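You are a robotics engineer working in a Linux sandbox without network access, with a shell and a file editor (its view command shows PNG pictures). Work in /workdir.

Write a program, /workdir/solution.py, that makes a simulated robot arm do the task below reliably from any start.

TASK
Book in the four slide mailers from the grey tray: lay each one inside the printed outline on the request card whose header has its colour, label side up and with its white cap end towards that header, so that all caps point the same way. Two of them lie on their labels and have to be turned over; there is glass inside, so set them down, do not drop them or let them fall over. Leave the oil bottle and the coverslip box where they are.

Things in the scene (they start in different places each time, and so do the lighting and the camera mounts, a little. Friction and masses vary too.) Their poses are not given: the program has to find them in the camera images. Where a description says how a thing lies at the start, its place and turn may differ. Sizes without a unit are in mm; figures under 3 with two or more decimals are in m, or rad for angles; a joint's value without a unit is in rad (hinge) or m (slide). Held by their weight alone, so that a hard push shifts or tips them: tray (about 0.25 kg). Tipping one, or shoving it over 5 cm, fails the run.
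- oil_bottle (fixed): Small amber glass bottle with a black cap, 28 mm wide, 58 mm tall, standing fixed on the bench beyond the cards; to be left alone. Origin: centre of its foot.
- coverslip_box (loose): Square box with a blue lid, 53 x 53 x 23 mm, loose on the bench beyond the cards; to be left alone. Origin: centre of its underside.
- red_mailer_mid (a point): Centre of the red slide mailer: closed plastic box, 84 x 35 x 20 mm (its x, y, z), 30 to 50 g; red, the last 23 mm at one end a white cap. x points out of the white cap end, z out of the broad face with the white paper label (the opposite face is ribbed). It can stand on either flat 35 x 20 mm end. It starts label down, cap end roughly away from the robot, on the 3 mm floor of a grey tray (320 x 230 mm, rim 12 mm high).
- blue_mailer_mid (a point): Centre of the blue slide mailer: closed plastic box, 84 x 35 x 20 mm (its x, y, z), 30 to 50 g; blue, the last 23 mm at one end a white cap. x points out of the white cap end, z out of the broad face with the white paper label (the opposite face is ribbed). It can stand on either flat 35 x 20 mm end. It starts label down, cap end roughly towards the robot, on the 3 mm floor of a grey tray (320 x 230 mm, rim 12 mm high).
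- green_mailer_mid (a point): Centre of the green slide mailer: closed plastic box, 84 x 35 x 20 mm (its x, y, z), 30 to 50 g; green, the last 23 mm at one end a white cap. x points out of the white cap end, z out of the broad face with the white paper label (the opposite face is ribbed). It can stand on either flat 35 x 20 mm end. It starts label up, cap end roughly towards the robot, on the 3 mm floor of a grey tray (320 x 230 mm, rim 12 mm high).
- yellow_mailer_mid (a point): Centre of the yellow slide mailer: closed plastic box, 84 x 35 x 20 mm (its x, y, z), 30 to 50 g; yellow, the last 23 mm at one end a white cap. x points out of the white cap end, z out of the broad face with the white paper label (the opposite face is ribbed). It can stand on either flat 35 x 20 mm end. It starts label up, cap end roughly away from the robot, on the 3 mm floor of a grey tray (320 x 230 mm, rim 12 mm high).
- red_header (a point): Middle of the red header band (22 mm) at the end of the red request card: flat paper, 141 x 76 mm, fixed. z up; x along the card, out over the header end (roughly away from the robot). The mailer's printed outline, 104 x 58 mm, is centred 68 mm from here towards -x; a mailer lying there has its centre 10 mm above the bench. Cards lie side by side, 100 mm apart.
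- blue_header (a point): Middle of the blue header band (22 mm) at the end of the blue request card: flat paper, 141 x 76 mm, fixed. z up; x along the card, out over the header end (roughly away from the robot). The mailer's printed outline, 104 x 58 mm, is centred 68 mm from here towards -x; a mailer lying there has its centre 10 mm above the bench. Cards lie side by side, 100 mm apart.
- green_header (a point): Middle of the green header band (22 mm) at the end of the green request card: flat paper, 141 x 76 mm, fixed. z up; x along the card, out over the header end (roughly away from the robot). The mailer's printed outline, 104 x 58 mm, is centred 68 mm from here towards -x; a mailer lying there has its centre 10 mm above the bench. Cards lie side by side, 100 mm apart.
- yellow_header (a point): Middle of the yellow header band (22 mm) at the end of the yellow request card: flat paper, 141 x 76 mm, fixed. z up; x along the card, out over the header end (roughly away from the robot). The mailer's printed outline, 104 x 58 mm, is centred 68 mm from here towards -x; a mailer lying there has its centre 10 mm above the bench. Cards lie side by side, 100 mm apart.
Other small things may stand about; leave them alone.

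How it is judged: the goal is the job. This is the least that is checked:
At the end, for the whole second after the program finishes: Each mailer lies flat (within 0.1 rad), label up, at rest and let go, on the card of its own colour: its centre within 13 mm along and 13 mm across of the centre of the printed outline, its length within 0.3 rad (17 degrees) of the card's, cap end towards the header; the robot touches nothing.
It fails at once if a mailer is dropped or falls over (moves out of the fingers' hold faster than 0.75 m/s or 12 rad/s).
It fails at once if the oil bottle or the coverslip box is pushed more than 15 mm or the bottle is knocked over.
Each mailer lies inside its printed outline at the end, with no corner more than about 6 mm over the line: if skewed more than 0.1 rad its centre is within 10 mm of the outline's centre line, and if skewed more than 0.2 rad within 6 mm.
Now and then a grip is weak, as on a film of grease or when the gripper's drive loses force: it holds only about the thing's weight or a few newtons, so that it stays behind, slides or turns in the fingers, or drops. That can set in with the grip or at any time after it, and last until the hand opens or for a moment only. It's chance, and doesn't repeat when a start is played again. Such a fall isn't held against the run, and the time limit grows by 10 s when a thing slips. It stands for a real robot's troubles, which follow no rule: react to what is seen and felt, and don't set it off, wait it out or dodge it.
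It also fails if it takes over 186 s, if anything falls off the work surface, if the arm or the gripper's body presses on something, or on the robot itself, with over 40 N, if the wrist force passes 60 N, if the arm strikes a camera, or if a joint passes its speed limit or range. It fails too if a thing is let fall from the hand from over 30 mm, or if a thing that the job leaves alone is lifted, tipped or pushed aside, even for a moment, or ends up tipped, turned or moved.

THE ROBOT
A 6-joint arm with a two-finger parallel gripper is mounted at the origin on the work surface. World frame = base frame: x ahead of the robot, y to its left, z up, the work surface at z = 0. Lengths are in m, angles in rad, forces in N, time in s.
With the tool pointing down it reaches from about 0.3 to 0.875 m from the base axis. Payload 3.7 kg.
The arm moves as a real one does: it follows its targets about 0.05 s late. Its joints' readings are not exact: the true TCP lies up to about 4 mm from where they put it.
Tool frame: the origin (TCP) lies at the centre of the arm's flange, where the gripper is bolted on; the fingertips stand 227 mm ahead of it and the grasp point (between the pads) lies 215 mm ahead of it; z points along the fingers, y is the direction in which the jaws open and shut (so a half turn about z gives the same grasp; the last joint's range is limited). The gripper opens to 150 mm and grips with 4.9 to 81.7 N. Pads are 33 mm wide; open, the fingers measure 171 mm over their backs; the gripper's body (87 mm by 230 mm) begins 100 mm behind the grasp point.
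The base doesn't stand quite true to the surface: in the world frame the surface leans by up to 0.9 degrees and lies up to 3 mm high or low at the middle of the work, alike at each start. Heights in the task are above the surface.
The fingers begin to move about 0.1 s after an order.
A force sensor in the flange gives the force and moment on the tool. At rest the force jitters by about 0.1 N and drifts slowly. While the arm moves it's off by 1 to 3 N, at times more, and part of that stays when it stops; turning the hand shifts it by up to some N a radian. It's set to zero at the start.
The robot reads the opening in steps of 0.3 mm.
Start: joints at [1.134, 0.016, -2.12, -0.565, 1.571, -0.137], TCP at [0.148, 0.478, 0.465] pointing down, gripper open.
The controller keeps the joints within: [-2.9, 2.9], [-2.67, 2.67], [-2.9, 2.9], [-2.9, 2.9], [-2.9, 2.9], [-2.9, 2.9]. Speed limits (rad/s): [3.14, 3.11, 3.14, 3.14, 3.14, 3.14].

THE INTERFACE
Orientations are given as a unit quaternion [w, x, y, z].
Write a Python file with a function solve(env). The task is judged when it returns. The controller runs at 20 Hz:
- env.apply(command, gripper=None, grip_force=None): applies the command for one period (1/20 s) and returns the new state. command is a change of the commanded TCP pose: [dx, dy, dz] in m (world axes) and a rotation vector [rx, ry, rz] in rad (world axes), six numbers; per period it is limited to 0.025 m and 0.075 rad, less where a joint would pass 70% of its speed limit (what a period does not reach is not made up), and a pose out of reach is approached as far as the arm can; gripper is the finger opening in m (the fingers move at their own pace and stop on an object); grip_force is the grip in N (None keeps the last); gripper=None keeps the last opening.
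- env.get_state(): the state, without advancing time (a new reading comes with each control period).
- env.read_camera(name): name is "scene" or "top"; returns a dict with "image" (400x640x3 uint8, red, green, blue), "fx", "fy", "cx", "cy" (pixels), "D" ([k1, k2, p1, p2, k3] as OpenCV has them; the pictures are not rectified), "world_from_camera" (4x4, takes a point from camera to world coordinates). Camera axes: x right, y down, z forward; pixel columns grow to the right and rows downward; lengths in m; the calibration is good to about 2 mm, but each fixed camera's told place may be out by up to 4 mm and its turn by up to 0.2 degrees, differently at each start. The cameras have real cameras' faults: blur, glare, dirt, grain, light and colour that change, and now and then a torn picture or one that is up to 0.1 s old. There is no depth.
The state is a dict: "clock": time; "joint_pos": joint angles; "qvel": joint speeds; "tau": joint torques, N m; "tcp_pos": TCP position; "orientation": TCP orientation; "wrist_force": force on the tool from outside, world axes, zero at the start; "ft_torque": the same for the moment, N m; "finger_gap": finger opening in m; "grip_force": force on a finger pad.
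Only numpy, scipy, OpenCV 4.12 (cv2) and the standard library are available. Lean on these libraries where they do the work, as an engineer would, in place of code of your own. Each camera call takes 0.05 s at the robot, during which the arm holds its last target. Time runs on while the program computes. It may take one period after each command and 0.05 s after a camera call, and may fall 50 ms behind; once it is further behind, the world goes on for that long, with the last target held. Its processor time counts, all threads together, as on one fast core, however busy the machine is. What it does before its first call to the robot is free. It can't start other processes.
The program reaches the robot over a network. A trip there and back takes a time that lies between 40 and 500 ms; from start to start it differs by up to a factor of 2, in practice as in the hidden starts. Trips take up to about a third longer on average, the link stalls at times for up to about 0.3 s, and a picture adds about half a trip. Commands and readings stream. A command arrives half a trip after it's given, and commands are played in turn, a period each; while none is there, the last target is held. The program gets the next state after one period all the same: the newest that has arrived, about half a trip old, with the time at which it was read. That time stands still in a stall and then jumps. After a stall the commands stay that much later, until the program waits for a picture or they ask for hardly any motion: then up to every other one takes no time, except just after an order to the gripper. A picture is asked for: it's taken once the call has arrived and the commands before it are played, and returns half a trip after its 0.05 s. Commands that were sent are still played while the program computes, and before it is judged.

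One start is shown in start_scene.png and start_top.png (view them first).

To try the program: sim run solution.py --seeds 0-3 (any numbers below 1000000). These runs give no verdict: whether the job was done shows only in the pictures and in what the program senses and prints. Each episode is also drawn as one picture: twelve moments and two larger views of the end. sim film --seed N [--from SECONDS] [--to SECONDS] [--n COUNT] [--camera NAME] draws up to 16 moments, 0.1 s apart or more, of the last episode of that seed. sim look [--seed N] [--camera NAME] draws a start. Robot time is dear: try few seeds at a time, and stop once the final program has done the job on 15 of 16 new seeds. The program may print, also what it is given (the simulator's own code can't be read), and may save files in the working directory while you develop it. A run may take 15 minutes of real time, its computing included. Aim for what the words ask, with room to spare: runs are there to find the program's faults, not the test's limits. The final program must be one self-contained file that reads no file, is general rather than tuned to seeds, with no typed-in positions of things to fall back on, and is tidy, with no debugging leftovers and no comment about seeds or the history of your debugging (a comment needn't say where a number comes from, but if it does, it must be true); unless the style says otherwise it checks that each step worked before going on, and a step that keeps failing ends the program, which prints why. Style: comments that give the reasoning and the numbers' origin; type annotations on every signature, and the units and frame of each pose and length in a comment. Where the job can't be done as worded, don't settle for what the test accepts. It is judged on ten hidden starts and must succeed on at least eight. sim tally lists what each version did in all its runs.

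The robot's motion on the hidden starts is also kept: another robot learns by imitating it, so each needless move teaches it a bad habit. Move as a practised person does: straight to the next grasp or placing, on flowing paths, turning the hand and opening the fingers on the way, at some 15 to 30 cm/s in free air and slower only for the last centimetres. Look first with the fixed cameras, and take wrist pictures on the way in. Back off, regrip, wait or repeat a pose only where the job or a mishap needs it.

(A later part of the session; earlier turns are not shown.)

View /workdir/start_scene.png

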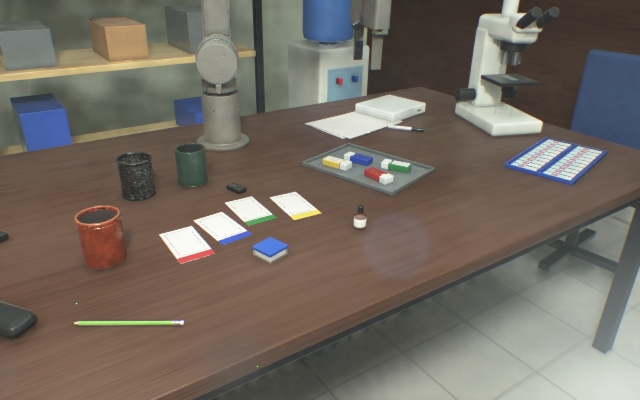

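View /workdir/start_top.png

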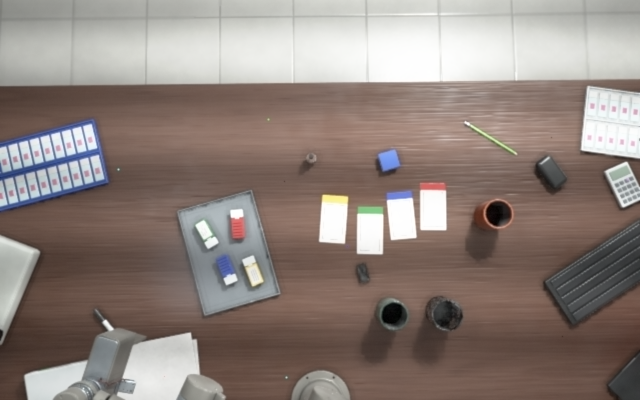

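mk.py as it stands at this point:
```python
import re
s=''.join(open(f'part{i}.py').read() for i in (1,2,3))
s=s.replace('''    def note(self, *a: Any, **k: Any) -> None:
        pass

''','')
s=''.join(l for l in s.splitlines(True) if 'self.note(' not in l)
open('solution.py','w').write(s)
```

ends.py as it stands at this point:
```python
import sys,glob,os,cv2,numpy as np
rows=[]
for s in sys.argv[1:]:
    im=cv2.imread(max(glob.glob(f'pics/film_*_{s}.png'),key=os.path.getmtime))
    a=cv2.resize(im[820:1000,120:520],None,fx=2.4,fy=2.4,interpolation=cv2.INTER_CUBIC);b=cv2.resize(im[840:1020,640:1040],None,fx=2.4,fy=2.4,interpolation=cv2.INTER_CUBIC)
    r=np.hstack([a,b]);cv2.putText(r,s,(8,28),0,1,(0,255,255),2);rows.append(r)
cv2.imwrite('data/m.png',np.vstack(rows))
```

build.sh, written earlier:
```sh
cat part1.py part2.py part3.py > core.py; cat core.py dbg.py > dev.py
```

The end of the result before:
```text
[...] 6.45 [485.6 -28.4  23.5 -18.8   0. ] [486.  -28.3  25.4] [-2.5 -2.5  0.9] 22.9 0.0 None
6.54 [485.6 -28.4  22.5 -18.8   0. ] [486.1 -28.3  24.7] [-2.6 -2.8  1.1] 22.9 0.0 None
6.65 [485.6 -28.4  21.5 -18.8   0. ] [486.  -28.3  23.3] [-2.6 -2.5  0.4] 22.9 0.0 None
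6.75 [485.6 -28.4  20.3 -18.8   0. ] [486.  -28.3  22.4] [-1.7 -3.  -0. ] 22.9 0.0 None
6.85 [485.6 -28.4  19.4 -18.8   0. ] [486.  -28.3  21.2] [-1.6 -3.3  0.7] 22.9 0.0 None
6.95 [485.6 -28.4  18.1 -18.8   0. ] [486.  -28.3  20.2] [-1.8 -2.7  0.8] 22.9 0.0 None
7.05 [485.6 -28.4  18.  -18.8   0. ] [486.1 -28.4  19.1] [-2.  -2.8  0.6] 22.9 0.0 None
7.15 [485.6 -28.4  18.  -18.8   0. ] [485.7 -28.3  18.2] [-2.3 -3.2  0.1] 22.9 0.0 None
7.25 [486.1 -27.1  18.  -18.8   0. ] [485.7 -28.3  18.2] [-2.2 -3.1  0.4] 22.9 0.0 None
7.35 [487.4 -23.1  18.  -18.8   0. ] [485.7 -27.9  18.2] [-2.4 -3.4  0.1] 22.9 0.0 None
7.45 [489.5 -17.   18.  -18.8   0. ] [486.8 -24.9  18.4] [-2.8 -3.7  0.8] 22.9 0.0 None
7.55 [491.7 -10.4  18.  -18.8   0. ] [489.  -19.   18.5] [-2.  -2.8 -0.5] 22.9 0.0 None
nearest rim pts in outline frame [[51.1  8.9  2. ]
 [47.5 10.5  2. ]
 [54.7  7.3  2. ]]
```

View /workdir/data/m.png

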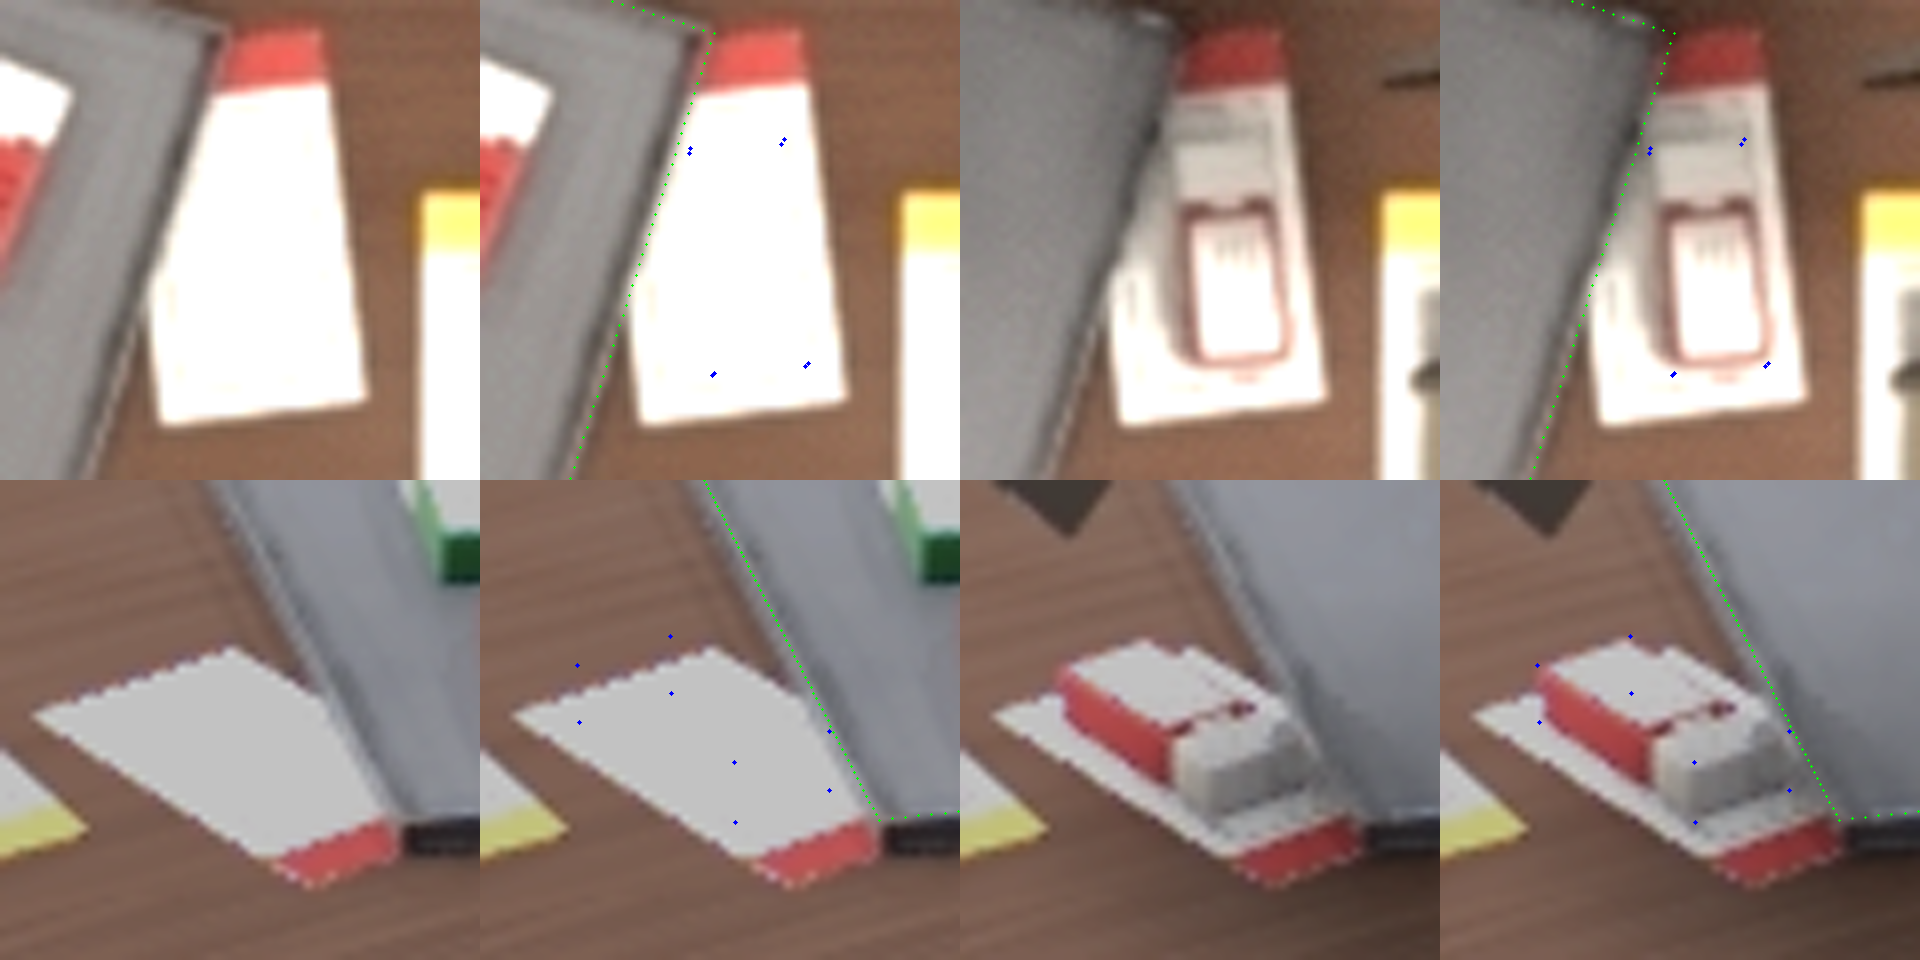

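```bash
cd /workdir; sed -n '/^def overlap/,/^def with_backdrop/p' solution.py; sed -n '/^# -* the job/,/def look/p' solution.py; grep -n -i "seed\|debug\|note(\|pickle\|open(" solution.py | grep -v "wait_open"
```

```text
def overlap(tray: Array, card: Array) -> float:
    """How far (m) the tray's long side reaches over the room that a mailer and the fingers need on a card (poses)."""
    room = np.mgrid[-1:1:15j, -1:1:7j, 0:1].reshape(3, -1).T * (OUTLINE_HALF[0], MAILER_HALF[1], 0)
    local = np.abs(transform(np.linalg.inv(tray) @ card, room + (OUTLINE_X, 0, 0)))
    return float(np.max(TRAY_HALF[1] - local[local[:, 0] < TRAY_HALF[0], 1], initial=0.0))


@dataclass
class Layout:
    """What stays put, as poses in the bench frame (m)."""
    cards: dict[str, Array]  # one may be missing: it is under the tray
    tray: Array

    def floor(self, points: Array) -> Array:
        """Height (m) of the tray's floor or the bench under points (..., 3)."""
        local = (points[..., :2] - self.tray[:2, 3]) @ self.tray[:2, :2]
        return TRAY_FLOOR * np.all(np.abs(local) < TRAY_HALF, axis=-1)

    def outline(self, name: str) -> Array:
        """Pose of a mailer that lies centred in its card's outline."""
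        return self.cards[name] @ make_pose(np.eye(3), [OUTLINE_X, 0.0, MAILER_HALF[2]])

    def margin(self, name: str, pose: Array) -> float:
        """How far (m) inside its outline's line the mailer lies; -inf unless it is flat, label up, cap forward."""
        local = np.linalg.inv(self.outline(name)) @ pose
        if local[0, 0] < np.cos(0.2) or local[2, 2] < np.cos(0.08) or local[2, 3] > 0.005:
            return -np.inf
        return float(np.min(OUTLINE_HALF - np.abs(transform(local, MAILER_CORNERS)[:, :2])))


def next_place(cards: Sequence[Array], tray: Array) -> Array | None:
    """Where a fourth card would lie, if three cards form an unbroken row that the tray nearly reaches (all poses)."""
    row = sorted(cards, key=lambda card: np.linalg.norm(card[:3, 3] - tray[:3, 3]))
    span = (row[0] - row[-1])[1, 3]
    place = make_pose(np.eye(3), [np.mean(row, axis=0)[0, 3], row[0][1, 3] + np.copysign(CARD_SPACING, span), 0.0])
    # The tray is tried against the far edge of where that card can be.
    edge = nudged(place, np.r_[0, np.copysign(CARD_HALF[1] + CARD_SCATTER[1], span), 0, 0, 0, 0])
    return place if abs(span) < 2.5 * CARD_SPACING and overlap(tray, edge) > 0 else None


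def search_beside(shape: Shape, place: Array, view: View) -> Array:
    """The likeliest pose near a place (a pose) for a card that is partly masked, which search() cannot allow for."""
    def likeness(pose: Array) -> float:
        patch = Patch(shape, pose, view, margin=4)
        return patch.likeness(pose)[0] if patch.share > LEAST_SHARE else -1.0

    shifts = itertools.product(*(np.arange(-reach, reach + 0.003, 0.008) for reach in CARD_SCATTER))
    return max((nudged(place, np.r_[shift, 0, 0, 0, 0]) for shift in shifts), key=likeness)


def fit_tray(starts: Sequence[Array], views: Sequence[View]) -> Fit:
    """The best of the tray's fits from several poses, as a fit can settle a wall's width off."""
    fits = [fit(TRAY_SHAPE, pose, views, blurs=(2 * BLUR, BLUR)) for pose in starts]
    patches = [Patch(TRAY_SHAPE, fits[0].pose, view, margin=6) for view in views]

    def misfit(pose: Array) -> float:
        return sum(float(np.log(np.mean(patch.misfit(pose) ** 2))) for patch in patches)

    best = min(fits, key=lambda f: misfit(f.pose))
    # Look a wall's width (6 mm, with its shadow) to each side for a better start.
    shifts = best.pose[:3, :2] @ np.array([[1, -1, 0, 0], [0, 0, 1, -1]]) * 0.006
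    start = min((nudged(best.pose, np.r_[shift, 0, 0, 0]) for shift in shifts.T), key=misfit)
    return min(best, fit(TRAY_SHAPE, start, views, blurs=(BLUR,)), key=lambda f: misfit(f.pose))


def survey(views: list[View]) -> tuple[list[View], Layout, dict[str, Array]]:
    """Find everything as it starts: the views with corrected cameras, the layout and the mailers' poses."""
    slack = 3  # cells: the cameras' told poses can put a thing up to about 18 mm apart
    shapes = {f"{name} card": card_shape(name) for name in COLOURS}
    matches = {name: search(shape, yawed(np.eye(3), 0.15, 0.15), 0.0, views, WORK_AREA, BENCH_BROWN, slack)
               for name, shape in shapes.items()}
    rough = {name: poses for name, (_, poses) in matches.items()}
    # With less than about 60 mm of bench round it, the tray's match would turn to take in a white card.
    tray = search(TRAY_SHAPE, yawed(np.eye(3), 0.9, 0.15), 0.0, views, WORK_AREA, BENCH_BROWN, slack, 20)[1][0]
    trays = search(TRAY_SHAPE, yawed(tray[:3, :3], 0.09, 0.03), 0.0, views, around(tray[:3, 3], 0.03),
                   BENCH_BROWN, slack, 20)[1]
    for name, (label_up, cap_away) in START_LIE.items():
        rotations = yawed(LABEL_UP if label_up else LABEL_DOWN, 1.2, 0.2, 0.0 if cap_away else np.pi)
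        shapes[f"{name} mailer"] = MAILER_SHAPES[name]
        rough[f"{name} mailer"] = search(MAILER_SHAPES[name], rotations, TRAY_FLOOR + MAILER_HALF[2], views,
                                         around(tray[:3, 3], TRAY_HALF[0] - MAILER_HALF[1]), TRAY_GREY, slack)[1]

    def solids(i: int, but: str = "") -> list[Array]:
        """Corner points (m) of the things as roughly found in view i."""
        return [transform(rough[name][i], shape.quads) for name, shape in shapes.items() if name != but]

    # The tray can stand on the card at the end of the row. That card then matches worst, and perhaps wrongly.
    faintest, *clear = sorted(matches, key=lambda name: matches[name][0])
    place = next_place([rough[name][0] for name in clear], tray)
    half = CARD_HALF + CARD_SCATTER
    doubtful = [] if place is None else [transform(place, box_corners((*-half, 0), (*half, 0)))]
    fits: dict[str, list[Fit]] = {name: [] for name in shapes}
    for i, view in enumerate(views):
        tray = fit(TRAY_SHAPE, trays[i], [view.without(solids(i) + doubtful, 1)], blurs=(3 * BLUR, BLUR)).pose
        off_tray = view.without([transform(tray, TRAY_SHAPE.quads)], 1)
        for name in sorted(shapes, key=lambda name: name != faintest):
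            masked = (off_tray if name in matches else view).without(solids(i, but=name), 1)
            seen = fit(shapes[name], rough[name][i], [masked])
            if name == faintest and place is not None and seen.likeness < 0.85:
                beside = fit(shapes[name], search_beside(shapes[name], place, masked), [masked])
                seen = max(beside, seen, key=lambda f: f.likeness)
                rough[name][i] = seen.pose
            fits[name].append(seen)
    for name in [name for name, pair in fits.items() if max(f.likeness for f in pair) < MIN_LIKENESS]:
        if name != faintest or place is None:
            raise Failure(f"cannot find the {name} in the pictures")
        del fits[name]

    cameras, poses = reconcile(views, fits)
    for (name, pose), (other, other_pose) in itertools.combinations(poses.items(), 2):
        alike = (name in matches) == (other in matches)
        if alike and np.linalg.norm(pose[:3, 3] - other_pose[:3, 3]) < 2 * MAILER_HALF[1]:
            raise Failure(f"cannot tell the {name} from the {other}")
    views = [replace(view, camera=camera) for view, camera in zip(views, cameras)]
    others = [transform(pose, shapes[name].quads) for name, pose in poses.items()] + doubtful * (faintest not in poses)
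    tray_fit = fit_tray(trays, [view.without(others, 1) for view in views])
    if tray_fit.likeness < MIN_LIKENESS:
        raise Failure("cannot find the tray in the pictures")
    cards = {name: poses[f"{name} card"] for name in COLOURS if f"{name} card" in poses}
    return views, Layout(cards, tray_fit.pose), {name: poses[f"{name} mailer"] for name in COLOURS}


def with_backdrop(view: View, tray: Array, mailers: Sequence[Array]) -> View:
# ---------------------------------------------------------------- the job
CAMERAS = ("top", "scene")
GRIP = 12.0             # N: over twenty times a mailer's weight, yet it slides in the pads before a push gets large
LIGHT_GRIP = 5.0        # N, about the gripper's least
TOUCH, BUMP = 3.0, 9.0  # N: contact while creeping, and at speed, when the sensor is off by 3 N or more
SIGHTING = 0.0012 ** 2  # m^2, a fit's bias and the offset's change across the bench
GAP_TOLERANCE = 0.004   # m by which the opening may differ from the held mailer's width
EARLY = 0.0035          # m by which a touch-down may be off before it is looked into
# The tray may not be shoved over 50 mm. A slide of 35 mm can come out 8 mm longer, and an overlap of 15 mm
# that is left makes a mailer, laid about 8 mm off centre, nudge it by another 7 mm.
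MOST_SLIDE, MOST_OVERLAP = 0.035, 0.015  # m
MAX_TRANSFERS = 8       # per mailer; it takes one or two
TIME_LIMIT = 178.0      # s, leaving the task's 186 s room for a last move


class Mishap(Exception):
    """A transfer went wrong; look again and carry on."""


class Job:
    """Books in the four mailers."""

    def __init__(self, env: Any) -> None:
        self.env = env
        self.robot = Robot(env)
        self.take_survey()
        # Mailers set down but not seen since: where the arm (bench frame, no offset) centred each, and along what axis.
        self.unseen: dict[str, tuple[Array, Array]] = {}
        self.refound: set[str] = set()  # mailers found after a mishap, which may lie less neatly than they seem to
        self.shifted: set[str] = set()  # mailers just moved out of a tight place; doing it again would not help

    # ------------------------------------------------------------ looking
    def take_survey(self) -> None:
        """Find the cards, the tray and the mailers; the arm has to be at its start, out of the cameras' way."""
        for attempt in range(3):
            views = [make_view([self.env.read_camera(camera) for _ in range(3)]) for camera in CAMERAS]
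            try:
                views, self.layout, self.mailers = survey(views)
                break
            except Failure:
                if attempt == 2:
                    raise
        self.first_views = [with_backdrop(view, self.layout.tray, list(self.mailers.values())) for view in views]
        self.obstacles = Obstacles(self.layout)

    def look(self, frames: int = 1) -> list[View]:
```

```bash
cd /workdir; python - <<'EOF'
s=open('part3.py').read()
i=s.index("# The tray may not be shoved");j=s.index("MAX_TRANSFERS =");blk=s[i:j];s=s[:i]+s[j:]
a="room for a last move\n";s=s.replace(a,a+blk);open('part3.py','w').write(s)
EOF
sh build.sh; python mk.py; md5sum solution.py; sim run solution.py --seeds 200-203; python ends.py 200 201 202 203; sim tally | tail -1
```

View /workdir/data/m.png

```text
01746240d40596cbee9955094ef187b5  solution.py
seed 200: ran (44.3 s, 2.35 s of it while the program computed)
  peaks (forces smoothed over 0.04 s; joint_speed as a share of its limit): {'wrist_N': 13.75, 'joint_speed': 0.49}
  printed:
    Booked in, each seen this far inside its outline: red 9 mm, blue 8 mm, green 9 mm, yellow 9 mm
seed 201: ran (44.63 s, 2.52 s of it while the program computed)
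  peaks (forces smoothed over 0.04 s; joint_speed as a share of its limit): {'wrist_N': 14.24, 'joint_speed': 0.5}
  printed:
    Booked in, each seen this far inside its outline: red 9 mm, blue 9 mm, green 8 mm, yellow 8 mm
seed 202: ran (42.54 s, 2.75 s of it while the program computed)
  peaks (forces smoothed over 0.04 s; joint_speed as a share of its limit): {'wrist_N': 19.5, 'joint_speed': 0.48}
  printed:
    Booked in, each seen this far inside its outline: red 9 mm, blue 9 mm, green 9 mm, yellow 8 mm
seed 203: ran (44.25 s, 2.3 s of it while the program computed)
  peaks (forces smoothed over 0.04 s; joint_speed as a share of its limit): {'wrist_N': 14.23, 'joint_speed': 0.5}
  printed:
    Booked in, each seen this far inside its outline: red 9 mm, blue 9 mm, green 9 mm, yellow 10 mm
seed 200 drawn, picture: /workdir/pics/film_74_200.png
seed 201 drawn, picture: /workdir/pics/film_74_201.png
seed 202 drawn, picture: /workdir/pics/film_74_202.png
seed 203 drawn, picture: /workdir/pics/film_74_203.png
4 run
version 20, solution.py as it stands: 4 runs, on seeds 200-203; peak wrist force 20 N, highest fall 0 mm, largest shift of a thing to be left alone 0 mm
```

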